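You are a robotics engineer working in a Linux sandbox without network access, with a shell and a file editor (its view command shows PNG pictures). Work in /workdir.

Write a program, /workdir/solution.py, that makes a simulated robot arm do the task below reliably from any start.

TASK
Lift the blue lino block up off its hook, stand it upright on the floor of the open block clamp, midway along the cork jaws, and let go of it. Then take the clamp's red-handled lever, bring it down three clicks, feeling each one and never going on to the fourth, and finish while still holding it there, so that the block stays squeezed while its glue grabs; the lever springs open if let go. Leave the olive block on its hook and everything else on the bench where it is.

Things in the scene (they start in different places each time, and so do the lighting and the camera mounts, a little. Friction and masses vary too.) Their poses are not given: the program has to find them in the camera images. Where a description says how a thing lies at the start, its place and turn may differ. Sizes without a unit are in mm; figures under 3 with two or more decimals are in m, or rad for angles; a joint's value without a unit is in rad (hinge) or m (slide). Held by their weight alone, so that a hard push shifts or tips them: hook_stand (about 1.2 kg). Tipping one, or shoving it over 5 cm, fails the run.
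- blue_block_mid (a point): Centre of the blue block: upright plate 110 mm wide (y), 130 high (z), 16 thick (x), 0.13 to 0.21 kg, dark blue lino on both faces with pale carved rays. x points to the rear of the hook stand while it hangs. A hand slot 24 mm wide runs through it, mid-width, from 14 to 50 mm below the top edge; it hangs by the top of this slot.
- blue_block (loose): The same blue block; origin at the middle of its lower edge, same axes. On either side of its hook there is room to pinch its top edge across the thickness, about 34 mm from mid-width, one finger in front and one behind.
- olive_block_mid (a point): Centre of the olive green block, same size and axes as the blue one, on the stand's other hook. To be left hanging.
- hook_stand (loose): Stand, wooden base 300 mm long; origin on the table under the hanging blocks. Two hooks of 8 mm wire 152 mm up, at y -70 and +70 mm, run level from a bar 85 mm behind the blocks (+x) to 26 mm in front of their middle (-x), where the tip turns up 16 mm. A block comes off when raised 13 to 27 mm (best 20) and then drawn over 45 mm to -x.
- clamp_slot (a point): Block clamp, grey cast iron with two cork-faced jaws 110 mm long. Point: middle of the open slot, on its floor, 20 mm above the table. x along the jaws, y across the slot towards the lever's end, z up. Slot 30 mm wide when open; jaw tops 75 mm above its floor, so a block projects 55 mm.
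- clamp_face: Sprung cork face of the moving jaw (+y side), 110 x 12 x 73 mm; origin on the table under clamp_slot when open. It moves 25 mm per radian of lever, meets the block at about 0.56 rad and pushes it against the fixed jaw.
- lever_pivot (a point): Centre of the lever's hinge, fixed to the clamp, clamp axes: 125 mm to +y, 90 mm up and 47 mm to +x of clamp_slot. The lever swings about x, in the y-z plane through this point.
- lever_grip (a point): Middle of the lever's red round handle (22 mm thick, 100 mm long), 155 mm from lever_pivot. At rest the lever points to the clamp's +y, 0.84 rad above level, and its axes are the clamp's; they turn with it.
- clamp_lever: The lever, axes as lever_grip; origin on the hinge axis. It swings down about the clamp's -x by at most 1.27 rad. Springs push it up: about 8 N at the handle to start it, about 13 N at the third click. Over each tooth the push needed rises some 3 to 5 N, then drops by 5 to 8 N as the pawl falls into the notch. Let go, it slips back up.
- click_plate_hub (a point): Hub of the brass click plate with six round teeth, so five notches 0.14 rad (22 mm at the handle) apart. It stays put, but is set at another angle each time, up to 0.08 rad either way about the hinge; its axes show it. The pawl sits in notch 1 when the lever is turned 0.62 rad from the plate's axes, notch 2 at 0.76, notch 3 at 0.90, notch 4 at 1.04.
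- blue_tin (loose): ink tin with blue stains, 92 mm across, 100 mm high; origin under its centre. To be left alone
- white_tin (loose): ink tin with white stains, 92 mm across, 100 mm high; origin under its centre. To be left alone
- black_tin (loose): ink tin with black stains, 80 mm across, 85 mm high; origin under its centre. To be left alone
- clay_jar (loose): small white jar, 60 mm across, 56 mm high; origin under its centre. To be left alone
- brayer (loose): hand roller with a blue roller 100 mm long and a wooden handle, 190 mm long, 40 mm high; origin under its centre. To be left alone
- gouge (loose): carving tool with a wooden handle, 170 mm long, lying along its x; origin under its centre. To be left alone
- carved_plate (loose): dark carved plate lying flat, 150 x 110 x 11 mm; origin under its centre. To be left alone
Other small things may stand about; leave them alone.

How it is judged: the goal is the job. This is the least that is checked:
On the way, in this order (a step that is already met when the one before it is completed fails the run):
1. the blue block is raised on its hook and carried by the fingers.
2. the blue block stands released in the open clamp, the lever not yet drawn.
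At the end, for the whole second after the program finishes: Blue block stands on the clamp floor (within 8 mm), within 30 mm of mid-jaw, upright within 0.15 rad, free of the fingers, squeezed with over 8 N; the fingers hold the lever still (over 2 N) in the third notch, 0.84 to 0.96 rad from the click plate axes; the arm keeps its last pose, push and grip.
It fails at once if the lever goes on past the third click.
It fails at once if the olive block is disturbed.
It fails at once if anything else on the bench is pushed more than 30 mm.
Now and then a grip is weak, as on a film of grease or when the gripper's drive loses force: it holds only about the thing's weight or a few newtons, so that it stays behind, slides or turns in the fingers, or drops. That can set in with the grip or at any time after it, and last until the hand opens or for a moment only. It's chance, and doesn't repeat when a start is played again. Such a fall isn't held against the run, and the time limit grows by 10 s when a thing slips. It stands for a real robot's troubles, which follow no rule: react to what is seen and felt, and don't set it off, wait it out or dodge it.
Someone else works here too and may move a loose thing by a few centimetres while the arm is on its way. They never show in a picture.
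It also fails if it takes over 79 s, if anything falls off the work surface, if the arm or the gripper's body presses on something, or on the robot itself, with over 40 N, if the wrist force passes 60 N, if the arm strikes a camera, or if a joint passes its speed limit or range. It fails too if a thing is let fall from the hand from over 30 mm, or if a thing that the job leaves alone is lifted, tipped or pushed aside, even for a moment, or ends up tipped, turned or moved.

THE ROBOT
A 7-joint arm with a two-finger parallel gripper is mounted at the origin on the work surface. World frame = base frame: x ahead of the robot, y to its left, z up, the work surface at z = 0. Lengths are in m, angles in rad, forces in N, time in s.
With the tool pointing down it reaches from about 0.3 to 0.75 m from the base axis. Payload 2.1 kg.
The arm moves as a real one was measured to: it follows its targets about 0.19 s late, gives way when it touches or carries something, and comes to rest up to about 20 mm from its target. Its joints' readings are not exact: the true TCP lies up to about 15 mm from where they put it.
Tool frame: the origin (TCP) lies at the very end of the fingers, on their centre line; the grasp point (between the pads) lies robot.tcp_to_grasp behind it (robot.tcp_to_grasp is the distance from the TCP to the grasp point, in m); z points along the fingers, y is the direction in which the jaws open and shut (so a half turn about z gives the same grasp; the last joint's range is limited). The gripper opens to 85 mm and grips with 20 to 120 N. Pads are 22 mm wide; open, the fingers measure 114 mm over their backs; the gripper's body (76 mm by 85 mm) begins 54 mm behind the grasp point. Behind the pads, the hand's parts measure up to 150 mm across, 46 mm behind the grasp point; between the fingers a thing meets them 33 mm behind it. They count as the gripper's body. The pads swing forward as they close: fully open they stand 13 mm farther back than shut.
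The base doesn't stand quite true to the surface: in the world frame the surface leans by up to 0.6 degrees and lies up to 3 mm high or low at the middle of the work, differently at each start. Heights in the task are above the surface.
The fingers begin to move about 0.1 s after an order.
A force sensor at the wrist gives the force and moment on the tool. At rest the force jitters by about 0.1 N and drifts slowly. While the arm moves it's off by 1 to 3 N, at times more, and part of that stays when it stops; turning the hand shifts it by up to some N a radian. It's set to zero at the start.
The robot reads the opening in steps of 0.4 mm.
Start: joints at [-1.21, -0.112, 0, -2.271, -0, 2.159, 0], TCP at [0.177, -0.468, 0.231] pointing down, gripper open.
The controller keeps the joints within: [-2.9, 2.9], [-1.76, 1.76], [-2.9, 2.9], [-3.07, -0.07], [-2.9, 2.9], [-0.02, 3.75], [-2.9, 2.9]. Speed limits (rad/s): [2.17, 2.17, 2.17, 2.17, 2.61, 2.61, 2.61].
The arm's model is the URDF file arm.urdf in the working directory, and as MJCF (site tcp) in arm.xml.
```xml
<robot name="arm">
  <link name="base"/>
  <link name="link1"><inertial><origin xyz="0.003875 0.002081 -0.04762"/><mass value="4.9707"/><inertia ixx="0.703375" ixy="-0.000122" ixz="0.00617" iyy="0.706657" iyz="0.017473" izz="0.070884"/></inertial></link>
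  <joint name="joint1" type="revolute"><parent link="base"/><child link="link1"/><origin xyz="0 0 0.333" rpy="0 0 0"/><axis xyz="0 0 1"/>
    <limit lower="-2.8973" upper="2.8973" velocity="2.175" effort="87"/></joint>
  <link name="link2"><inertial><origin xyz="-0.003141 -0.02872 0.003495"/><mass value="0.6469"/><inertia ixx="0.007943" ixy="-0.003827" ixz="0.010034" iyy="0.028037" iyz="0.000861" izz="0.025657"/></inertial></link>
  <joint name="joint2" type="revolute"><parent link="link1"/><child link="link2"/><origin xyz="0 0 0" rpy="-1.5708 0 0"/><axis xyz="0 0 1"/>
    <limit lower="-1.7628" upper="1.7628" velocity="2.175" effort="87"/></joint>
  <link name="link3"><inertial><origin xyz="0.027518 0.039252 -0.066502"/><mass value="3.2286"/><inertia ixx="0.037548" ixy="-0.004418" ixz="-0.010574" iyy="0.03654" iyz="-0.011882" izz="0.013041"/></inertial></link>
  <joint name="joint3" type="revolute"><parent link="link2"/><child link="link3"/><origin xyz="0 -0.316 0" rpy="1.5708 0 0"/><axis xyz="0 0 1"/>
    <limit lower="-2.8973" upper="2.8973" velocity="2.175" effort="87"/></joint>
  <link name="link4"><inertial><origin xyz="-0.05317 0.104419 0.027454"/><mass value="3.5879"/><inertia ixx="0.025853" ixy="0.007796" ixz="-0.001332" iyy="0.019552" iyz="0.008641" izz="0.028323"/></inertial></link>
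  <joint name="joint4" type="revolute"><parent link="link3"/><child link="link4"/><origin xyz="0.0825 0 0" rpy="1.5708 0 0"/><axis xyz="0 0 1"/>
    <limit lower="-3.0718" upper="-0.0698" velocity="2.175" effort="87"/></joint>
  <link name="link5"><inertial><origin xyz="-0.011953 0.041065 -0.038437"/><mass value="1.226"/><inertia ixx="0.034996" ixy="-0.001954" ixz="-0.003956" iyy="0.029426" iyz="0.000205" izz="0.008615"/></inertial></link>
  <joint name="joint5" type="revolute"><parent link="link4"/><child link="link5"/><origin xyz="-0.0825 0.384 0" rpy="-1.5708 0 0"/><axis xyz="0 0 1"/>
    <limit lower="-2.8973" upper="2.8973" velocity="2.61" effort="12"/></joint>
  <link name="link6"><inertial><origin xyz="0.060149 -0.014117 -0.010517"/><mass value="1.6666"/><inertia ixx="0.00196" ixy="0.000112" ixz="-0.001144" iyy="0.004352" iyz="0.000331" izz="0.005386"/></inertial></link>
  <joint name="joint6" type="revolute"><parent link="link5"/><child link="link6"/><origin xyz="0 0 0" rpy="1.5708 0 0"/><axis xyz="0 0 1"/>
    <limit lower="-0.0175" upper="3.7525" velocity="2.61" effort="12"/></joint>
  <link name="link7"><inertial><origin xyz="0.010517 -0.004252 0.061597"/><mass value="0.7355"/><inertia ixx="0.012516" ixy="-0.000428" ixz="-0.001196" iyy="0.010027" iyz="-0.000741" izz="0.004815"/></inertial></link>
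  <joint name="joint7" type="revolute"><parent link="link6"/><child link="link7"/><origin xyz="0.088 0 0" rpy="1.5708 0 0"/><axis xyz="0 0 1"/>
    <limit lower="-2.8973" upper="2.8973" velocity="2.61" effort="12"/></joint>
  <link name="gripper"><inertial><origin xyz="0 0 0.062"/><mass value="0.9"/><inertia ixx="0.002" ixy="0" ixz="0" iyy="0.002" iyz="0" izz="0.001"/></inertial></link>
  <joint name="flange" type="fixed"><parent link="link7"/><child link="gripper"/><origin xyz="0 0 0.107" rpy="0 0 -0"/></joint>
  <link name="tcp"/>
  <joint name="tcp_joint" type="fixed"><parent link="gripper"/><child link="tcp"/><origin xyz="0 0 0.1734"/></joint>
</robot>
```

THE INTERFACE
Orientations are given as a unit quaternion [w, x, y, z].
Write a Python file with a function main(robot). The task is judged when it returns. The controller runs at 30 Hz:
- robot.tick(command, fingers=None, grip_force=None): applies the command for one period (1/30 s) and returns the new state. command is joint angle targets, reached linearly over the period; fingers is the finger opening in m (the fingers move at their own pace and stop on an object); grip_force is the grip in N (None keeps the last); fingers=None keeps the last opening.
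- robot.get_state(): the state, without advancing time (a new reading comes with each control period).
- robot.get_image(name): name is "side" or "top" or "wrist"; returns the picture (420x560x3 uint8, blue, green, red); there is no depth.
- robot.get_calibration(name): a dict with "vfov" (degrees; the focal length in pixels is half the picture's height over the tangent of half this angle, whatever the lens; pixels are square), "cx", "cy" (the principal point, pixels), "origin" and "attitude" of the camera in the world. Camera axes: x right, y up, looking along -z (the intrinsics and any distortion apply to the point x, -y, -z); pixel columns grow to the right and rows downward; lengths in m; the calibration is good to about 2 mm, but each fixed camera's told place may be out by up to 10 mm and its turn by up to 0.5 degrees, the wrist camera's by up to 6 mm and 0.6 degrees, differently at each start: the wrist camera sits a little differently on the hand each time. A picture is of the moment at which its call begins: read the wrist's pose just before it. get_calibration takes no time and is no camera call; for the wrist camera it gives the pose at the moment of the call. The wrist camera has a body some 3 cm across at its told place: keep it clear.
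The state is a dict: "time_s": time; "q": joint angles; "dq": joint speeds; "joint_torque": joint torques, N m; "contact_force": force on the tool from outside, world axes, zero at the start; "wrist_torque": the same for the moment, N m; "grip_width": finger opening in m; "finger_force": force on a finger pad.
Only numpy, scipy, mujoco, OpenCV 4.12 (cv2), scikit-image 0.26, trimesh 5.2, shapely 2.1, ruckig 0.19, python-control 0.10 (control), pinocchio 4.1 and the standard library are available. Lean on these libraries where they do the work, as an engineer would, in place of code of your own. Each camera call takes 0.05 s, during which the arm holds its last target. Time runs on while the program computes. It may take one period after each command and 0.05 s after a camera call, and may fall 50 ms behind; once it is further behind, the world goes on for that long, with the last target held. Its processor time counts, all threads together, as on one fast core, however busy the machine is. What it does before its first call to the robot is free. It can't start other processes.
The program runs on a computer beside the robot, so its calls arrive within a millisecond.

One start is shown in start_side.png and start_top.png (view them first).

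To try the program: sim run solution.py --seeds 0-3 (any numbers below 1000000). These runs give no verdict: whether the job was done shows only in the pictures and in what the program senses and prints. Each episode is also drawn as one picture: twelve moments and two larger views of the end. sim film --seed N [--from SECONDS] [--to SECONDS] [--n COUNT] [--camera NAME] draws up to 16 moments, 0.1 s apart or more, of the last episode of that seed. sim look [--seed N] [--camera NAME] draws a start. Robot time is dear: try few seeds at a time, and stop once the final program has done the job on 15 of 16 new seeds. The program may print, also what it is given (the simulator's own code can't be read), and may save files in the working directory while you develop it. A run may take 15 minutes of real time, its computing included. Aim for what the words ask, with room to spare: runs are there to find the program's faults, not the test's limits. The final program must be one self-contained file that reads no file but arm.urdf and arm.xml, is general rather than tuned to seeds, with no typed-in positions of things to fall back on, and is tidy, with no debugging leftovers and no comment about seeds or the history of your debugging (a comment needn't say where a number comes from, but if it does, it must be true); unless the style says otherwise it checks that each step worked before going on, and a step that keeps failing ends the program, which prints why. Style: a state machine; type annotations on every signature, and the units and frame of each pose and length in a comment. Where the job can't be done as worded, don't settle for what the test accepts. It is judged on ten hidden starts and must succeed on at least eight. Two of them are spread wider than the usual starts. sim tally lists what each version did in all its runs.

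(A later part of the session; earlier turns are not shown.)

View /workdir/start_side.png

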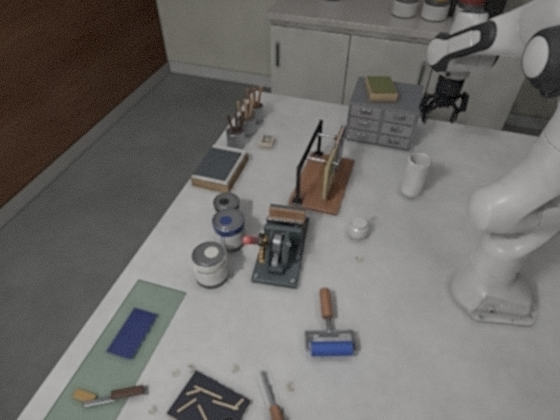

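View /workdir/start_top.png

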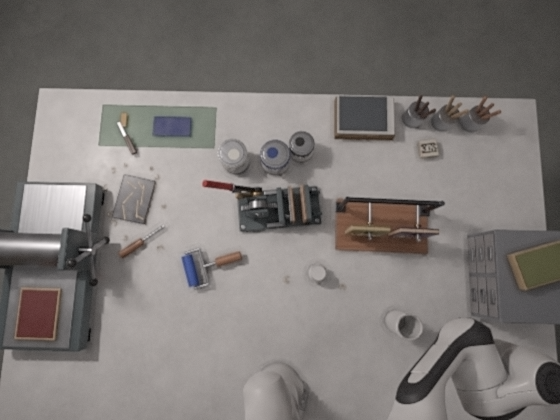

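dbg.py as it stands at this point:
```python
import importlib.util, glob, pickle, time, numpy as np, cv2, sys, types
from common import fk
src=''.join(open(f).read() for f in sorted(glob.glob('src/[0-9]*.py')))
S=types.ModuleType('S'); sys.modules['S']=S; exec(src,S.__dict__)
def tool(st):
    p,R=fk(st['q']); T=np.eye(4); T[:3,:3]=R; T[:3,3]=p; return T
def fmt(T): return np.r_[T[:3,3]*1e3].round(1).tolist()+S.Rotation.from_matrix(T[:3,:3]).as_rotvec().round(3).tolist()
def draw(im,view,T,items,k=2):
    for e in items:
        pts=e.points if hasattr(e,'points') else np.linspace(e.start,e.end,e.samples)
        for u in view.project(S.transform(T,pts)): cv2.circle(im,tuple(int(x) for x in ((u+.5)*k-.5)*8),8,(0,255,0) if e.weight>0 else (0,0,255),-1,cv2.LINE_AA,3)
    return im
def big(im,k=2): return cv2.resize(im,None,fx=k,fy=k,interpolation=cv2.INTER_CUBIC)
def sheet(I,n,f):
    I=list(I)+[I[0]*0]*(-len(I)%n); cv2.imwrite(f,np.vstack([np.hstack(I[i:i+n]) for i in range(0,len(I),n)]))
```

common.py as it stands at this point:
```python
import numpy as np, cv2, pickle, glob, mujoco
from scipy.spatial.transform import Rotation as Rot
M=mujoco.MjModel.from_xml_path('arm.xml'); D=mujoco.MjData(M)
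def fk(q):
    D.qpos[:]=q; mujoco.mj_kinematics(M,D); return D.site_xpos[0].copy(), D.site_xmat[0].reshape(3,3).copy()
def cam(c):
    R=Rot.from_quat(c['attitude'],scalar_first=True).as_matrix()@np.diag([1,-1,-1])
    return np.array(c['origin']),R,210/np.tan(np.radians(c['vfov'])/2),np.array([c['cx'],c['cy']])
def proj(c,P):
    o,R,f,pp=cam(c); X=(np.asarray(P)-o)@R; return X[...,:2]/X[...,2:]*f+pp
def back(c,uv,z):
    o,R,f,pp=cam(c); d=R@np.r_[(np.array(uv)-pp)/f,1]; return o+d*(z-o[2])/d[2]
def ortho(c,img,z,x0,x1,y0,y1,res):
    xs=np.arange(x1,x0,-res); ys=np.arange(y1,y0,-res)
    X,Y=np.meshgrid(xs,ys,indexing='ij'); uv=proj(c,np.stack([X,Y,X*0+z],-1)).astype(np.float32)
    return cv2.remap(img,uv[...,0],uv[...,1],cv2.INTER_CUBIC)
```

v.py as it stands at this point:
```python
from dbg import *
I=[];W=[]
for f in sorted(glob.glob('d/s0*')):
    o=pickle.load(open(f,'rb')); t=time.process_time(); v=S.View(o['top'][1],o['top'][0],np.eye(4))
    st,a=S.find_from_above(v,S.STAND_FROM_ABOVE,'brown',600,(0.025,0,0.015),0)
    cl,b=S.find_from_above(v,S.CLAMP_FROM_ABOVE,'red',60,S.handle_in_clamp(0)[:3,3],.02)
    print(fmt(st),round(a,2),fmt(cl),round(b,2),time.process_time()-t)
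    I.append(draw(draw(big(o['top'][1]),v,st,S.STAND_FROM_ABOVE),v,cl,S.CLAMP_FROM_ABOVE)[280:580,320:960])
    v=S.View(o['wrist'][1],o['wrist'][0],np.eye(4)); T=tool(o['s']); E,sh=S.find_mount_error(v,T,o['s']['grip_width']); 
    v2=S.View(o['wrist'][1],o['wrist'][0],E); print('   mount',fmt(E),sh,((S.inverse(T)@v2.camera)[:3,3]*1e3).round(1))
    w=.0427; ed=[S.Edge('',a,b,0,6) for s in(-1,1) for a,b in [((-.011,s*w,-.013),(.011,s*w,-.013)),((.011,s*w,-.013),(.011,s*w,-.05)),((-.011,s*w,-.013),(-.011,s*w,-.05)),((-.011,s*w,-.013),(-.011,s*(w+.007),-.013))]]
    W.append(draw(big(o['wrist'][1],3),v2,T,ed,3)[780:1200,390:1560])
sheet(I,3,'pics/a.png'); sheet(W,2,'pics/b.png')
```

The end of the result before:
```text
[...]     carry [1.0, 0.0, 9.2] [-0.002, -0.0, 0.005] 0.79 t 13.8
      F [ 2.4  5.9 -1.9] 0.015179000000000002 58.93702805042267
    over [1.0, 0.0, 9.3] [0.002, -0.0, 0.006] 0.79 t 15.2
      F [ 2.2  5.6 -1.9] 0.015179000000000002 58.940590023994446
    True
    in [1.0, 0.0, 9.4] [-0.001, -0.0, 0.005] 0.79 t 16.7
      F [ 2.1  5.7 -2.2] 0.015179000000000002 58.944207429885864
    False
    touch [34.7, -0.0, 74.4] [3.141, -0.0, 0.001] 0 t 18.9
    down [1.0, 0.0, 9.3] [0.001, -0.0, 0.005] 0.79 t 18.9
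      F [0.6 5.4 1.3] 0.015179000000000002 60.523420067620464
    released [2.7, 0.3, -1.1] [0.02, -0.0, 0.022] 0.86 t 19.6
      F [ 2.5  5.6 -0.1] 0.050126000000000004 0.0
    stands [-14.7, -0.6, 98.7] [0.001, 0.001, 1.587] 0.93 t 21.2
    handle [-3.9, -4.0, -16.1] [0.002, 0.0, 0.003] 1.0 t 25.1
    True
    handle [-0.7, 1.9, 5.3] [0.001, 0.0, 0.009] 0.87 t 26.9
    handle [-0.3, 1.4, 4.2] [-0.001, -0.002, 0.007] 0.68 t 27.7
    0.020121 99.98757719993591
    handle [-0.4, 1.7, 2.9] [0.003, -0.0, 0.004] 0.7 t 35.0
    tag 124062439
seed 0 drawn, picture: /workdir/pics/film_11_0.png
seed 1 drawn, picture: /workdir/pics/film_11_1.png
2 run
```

```bash
cd /workdir; cat > v.py <<'E'
from dbg import *
import matplotlib; matplotlib.use('Agg'); import matplotlib.pyplot as plt
fig,ax=plt.subplots(4,2,figsize=(20,14)); I=[]
for k,tag in enumerate(('119199972','124062439')):
    log,ims,notes=pickle.load(open(f'd/r_{tag}.pkl','rb'))
    I+=[ims[i][3] for i in (2,3,5,9,12,15,16,18)]
    t=np.array([l[1]['time_s'] for l in log]); T=np.array([tool(l[1]) for l in log]); W=np.array([tool({'q':l[2]}) for l in log])
    e=T[3:,:3,3]-(W[1:-2,:3,3]+W[:-3,:3,3])/2; ax[0,k].plot(t[3:],e*1e3); ax[0,k].set_ylim(-8,8); ax[0,k].grid()
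    t0,_,c=notes[0]; m=t>t0; L=[l for l,x in zip(log,m) if x]
    g=np.array([S.transform(S.inverse(c)@x,np.array([0,0,-.0187]))-S.PIVOT for x in T[m]]); th=.84-np.arctan2(g[:,2],g[:,1])
    F=np.array([l[1]['contact_force'] for l in L]); Mo=np.array([l[1]['wrist_torque'] for l in L])
    Fl=np.array([(c@S.handle_in_clamp(a))[:3,:3].T@f for a,f in zip(th,F)])
    ax[1,k].plot(th,Fl,'.-'); ax[1,k].grid()
    ax[2,k].plot(th,Mo@c[:3,0]/.155,'.-'); ax[2,k].grid()
    from common import M,D,mujoco
    Q=[]
    for l,a in zip(L,th):
        D.qpos[:]=l[1]['q'];D.qvel[:]=0;mujoco.mj_forward(M,D); J=np.zeros((6,7)); mujoco.mj_jac(M,D,J[:3],J[3:],S.transform(c,np.array(S.PIVOT)),8)
        dq=np.linalg.pinv(J)@np.r_[0,0,0,-c[:3,0]]; Q.append(dq@(l[1]['joint_torque']-D.qfrc_bias)/.155)
    ax[2,k].plot(th,Q,'.-')
    gw=np.array([S.transform(S.inverse(c)@x,np.array([0,0,-.0187]))-S.PIVOT for x in W[m]]); thw=.84-np.arctan2(gw[:,2],gw[:,1])
    ax[3,k].plot(th,(thw-th)*155,'.-',label='lag mm'); ax[3,k].plot(th,(np.linalg.norm(g[:,1:],axis=1)-.155)*1e3,label='r');ax[3,k].plot(th,g[:,0]*1e3,label='x')
    ax[3,k].plot(th,[100*S.difference(c@S.handle_in_clamp(a)@S.pointing_down((0,0,0),np.pi/2),x)[1][1] for a,x in zip(th,T[m])],label='rot crad'); ax[3,k].legend(); ax[3,k].grid()
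plt.tight_layout(); plt.savefig('pics/a.png',dpi=90); sheet(I,4,'pics/b.png')
E
python v.py
```

View /workdir/pics/a.png

View /workdir/pics/b.png

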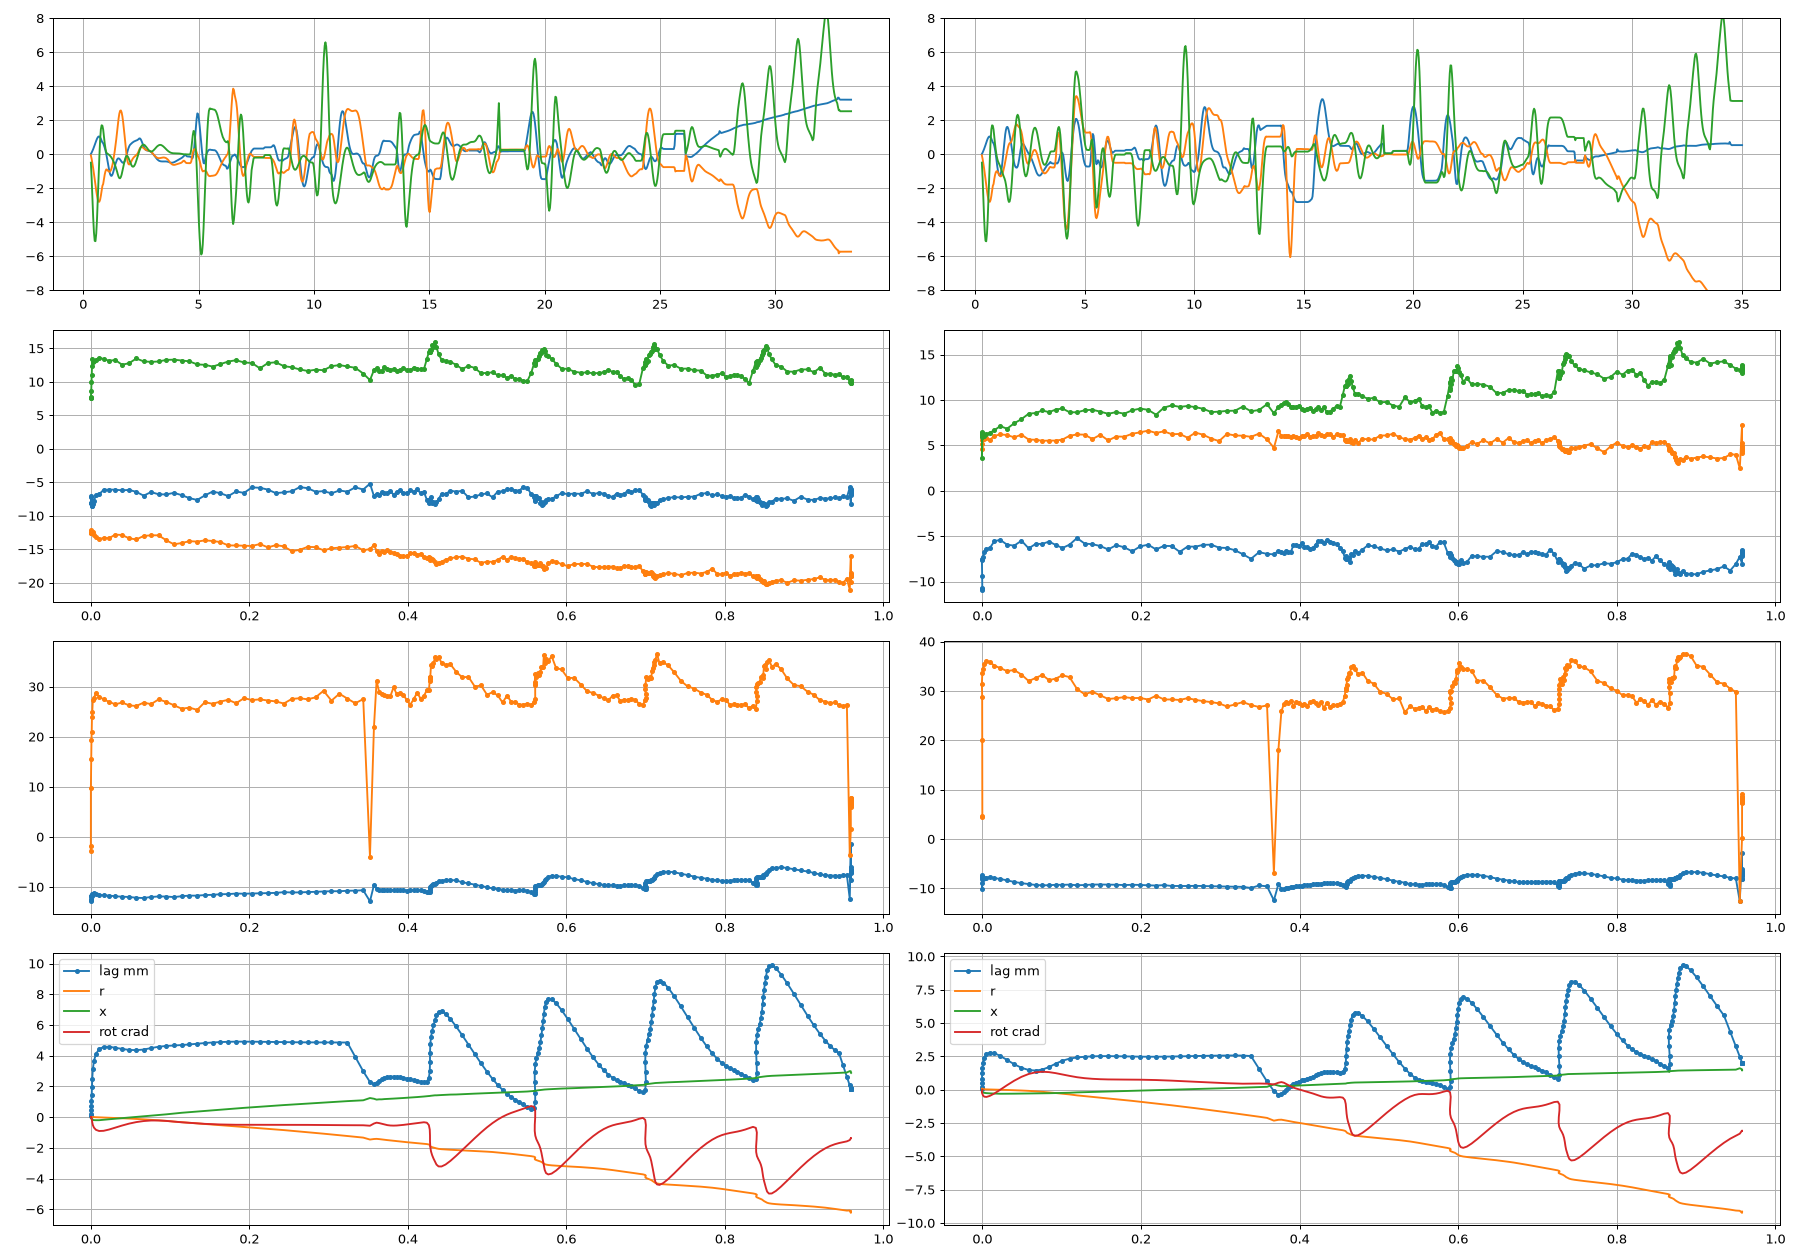

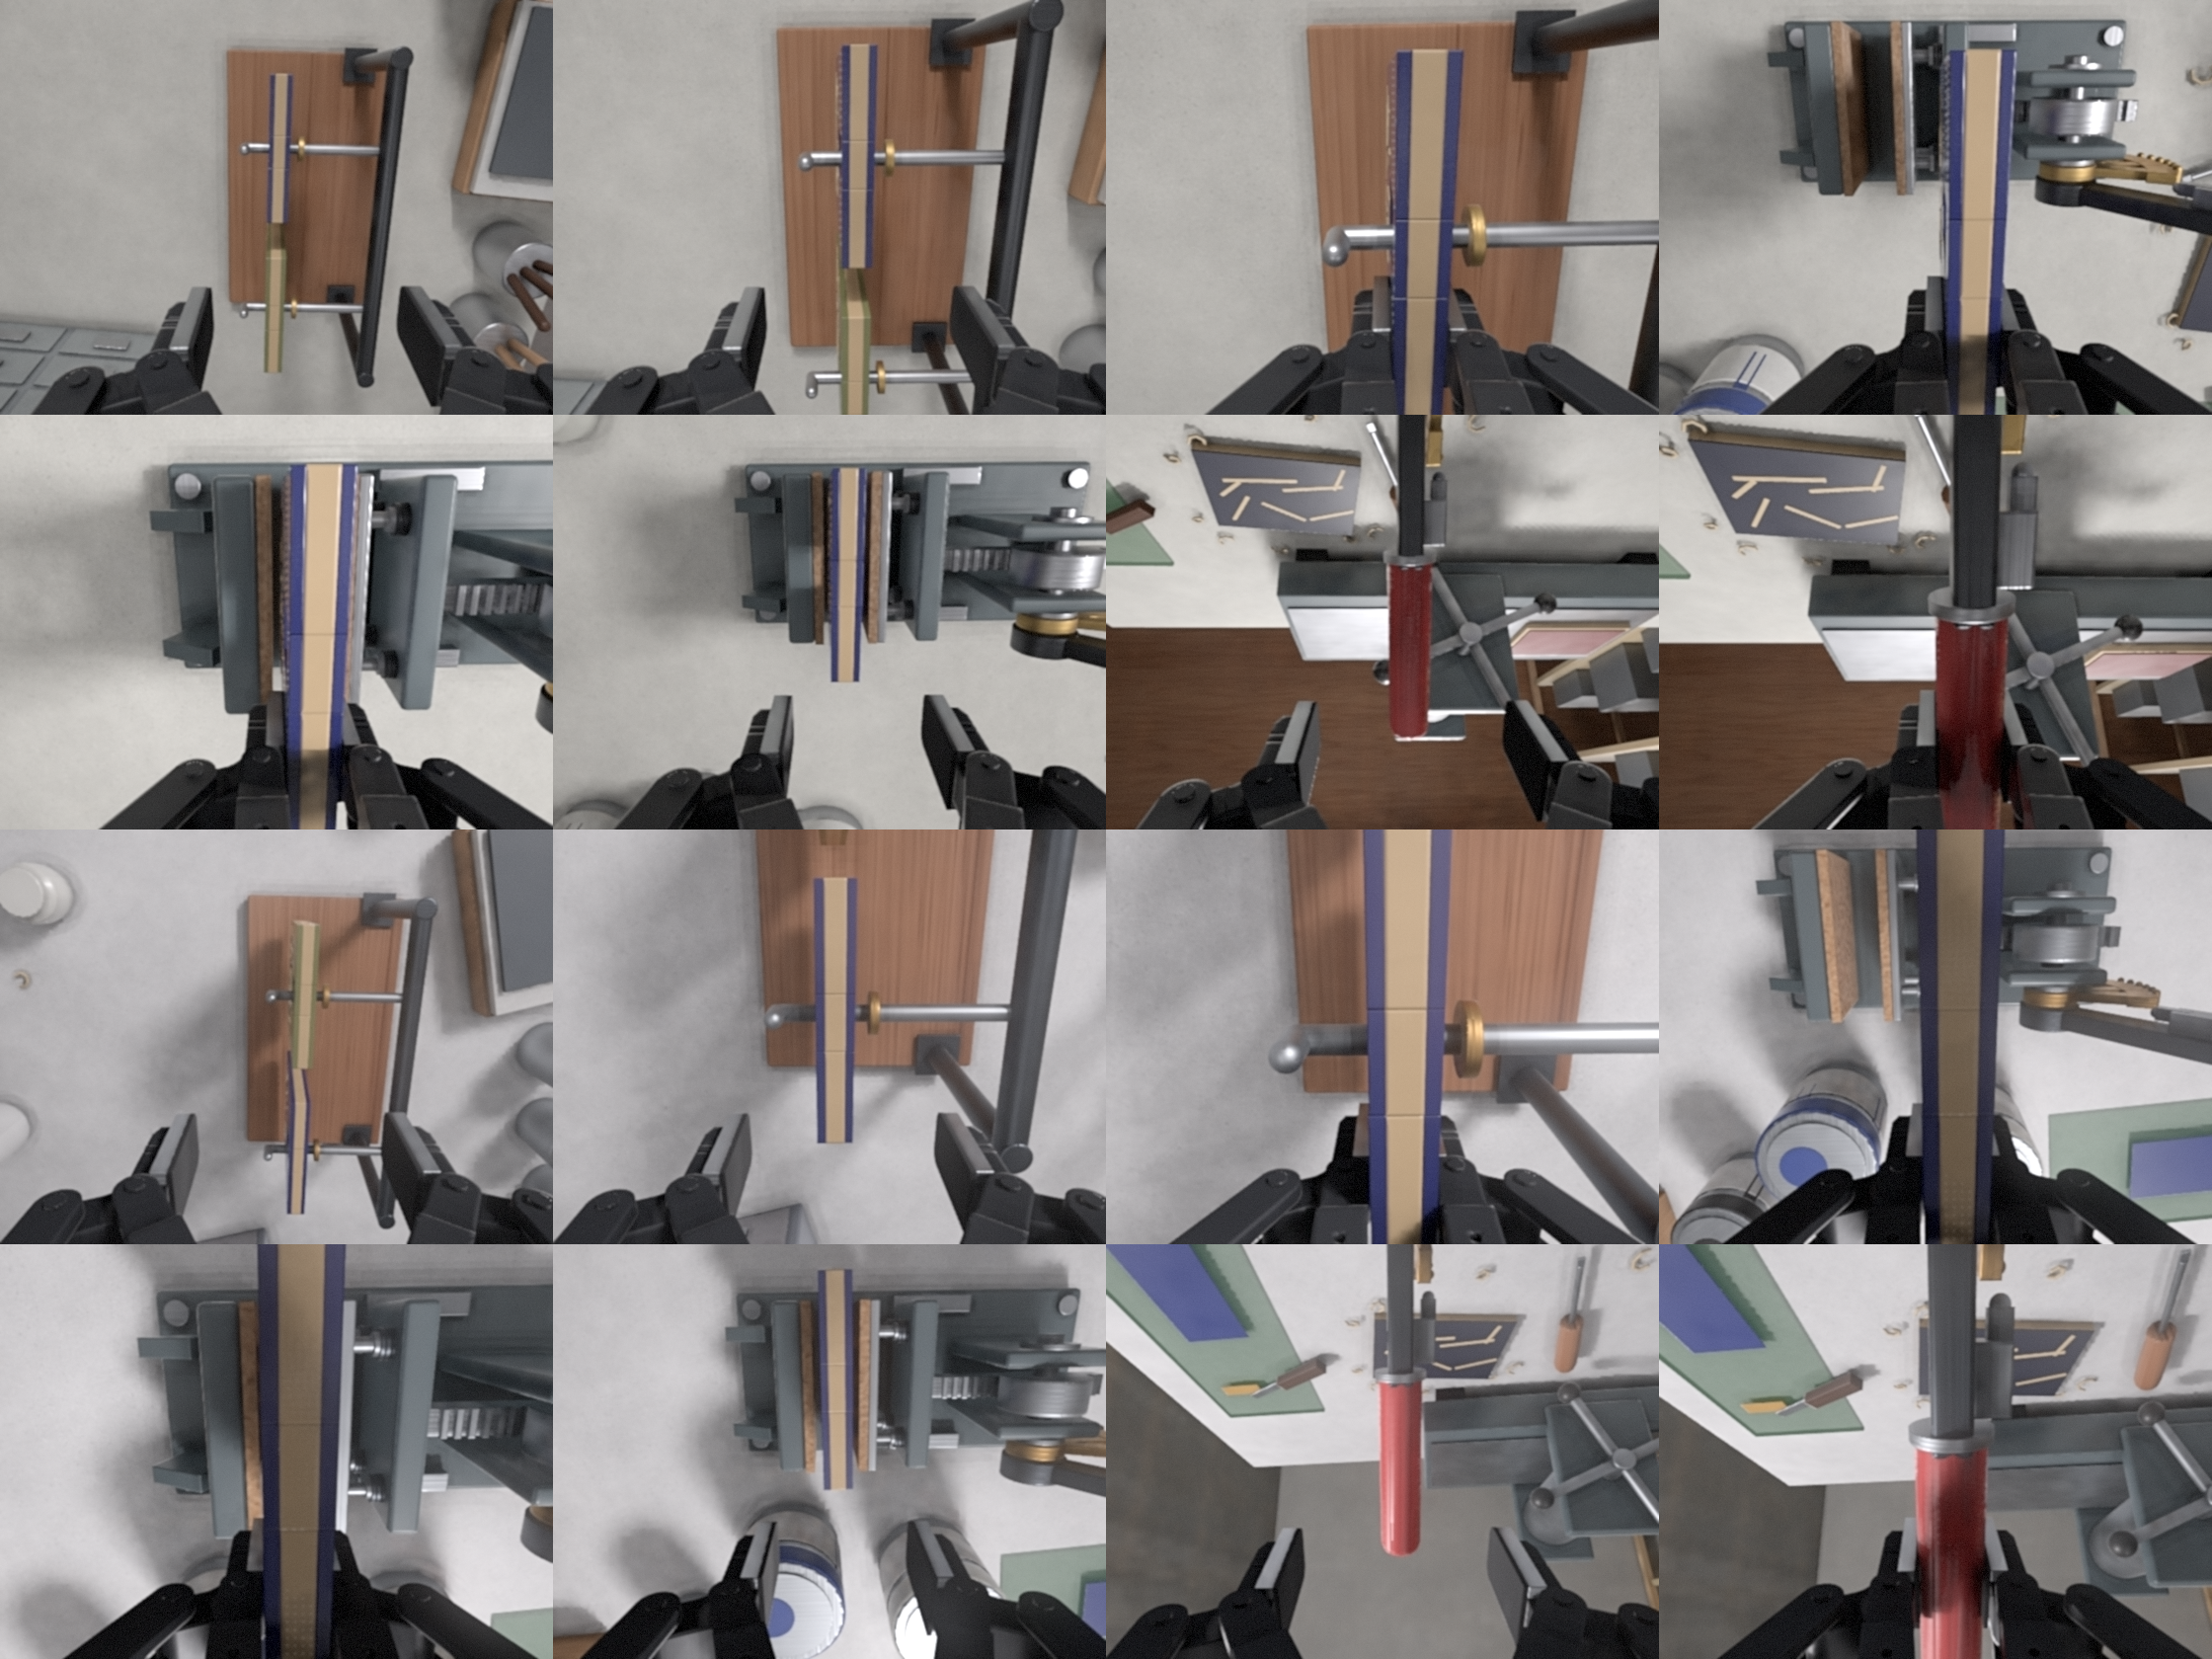

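```bash
cd /workdir; cat > v.py <<'E'
from dbg import *
import dataclasses as dc
G=S.inverse(S.pointing_down((0,-.034,-.038),-np.pi/2))
for tag,b0 in (('119199972',S.pose((.5965,-.3314,.1758),(0,0,.065))),('124062439',S.pose((.5764,-.419,.175),(0,0,-.284)))):
    log,ims,notes=pickle.load(open(f'd/r_{tag}.pkl','rb'))
    E,_=S.find_mount_error(S.View(ims[0][3],ims[0][2],np.eye(4)),tool(ims[0][1]),ims[0][1]['grip_width'])
    V=[S.View(i[3],i[2],E) for i in ims]
    ends=[e for e in S.BLOCK_EDGES if e.feature=='chill']
    for core in (.0043,.0044,.0045):
        ed=[S.Edge("warmth", (s*core,-0.051,0),(s*core,0.051,0),(s,0,0),24) for s in (-1,1)]+ends
        for i in (3,4,5):
            b,sh=S.fit(V[i],ed,b0,(.01,.01,.01,.02,.002,.1),(20,8,3,2)); print(core,i,fmt(b),round(sh,2))
    b,sh=S.fit(V[3],ed+ends*20,b0,(.01,.01,.01,.002,.002,.1),(20,8,3,2)); print('ends',fmt(b))
E
python v.py
```

```text
0.0043 3 [596.4, -331.5, 176.9, 0.016, 0.001, 0.078] 1.0
0.0043 4 [597.9, -328.9, 175.4, 0.002, 0.0, 0.081] 0.93
0.0043 5 [597.1, -328.9, 175.3, 0.005, 0.0, 0.063] 0.93
0.0044 3 [596.5, -331.4, 175.9, -0.005, 0.0, 0.077] 1.0
0.0044 4 [598.2, -328.8, 173.0, 0.004, 0.0, 0.081] 0.93
0.0044 5 [597.4, -328.8, 173.0, 0.003, 0.0, 0.063] 0.93
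0.0045 3 [596.6, -331.3, 175.2, -0.022, -0.0, 0.076] 1.0
0.0045 4 [598.4, -328.6, 170.7, 0.003, 0.0, 0.081] 0.93
0.0045 5 [597.7, -328.7, 170.6, 0.003, 0.0, 0.063] 0.93
ends [596.5, -331.4, 176.2, 0.0, 0.002, 0.083]
0.0043 3 [580.9, -410.8, 175.6, 0.0, 0.0, -0.285] 1.0
0.0043 4 [578.5, -419.6, 174.1, -0.014, 0.002, -0.281] 0.71
0.0043 5 [579.0, -419.8, 173.8, -0.007, 0.001, -0.278] 0.71
0.0044 3 [580.9, -410.7, 174.4, -0.026, 0.004, -0.285] 1.0
0.0044 4 [578.6, -419.7, 172.2, -0.014, 0.002, -0.281] 0.75
0.0044 5 [579.1, -419.8, 171.9, -0.006, 0.001, -0.278] 0.75
0.0045 3 [579.6, -415.5, 168.4, 0.003, 0.0, -0.285] 0.93
0.0045 4 [578.7, -419.7, 170.4, -0.014, 0.002, -0.281] 0.75
0.0045 5 [579.2, -419.8, 170.1, -0.006, 0.001, -0.278] 0.75
ends [579.6, -415.2, 168.7, 0.001, 0.007, -0.28]
```

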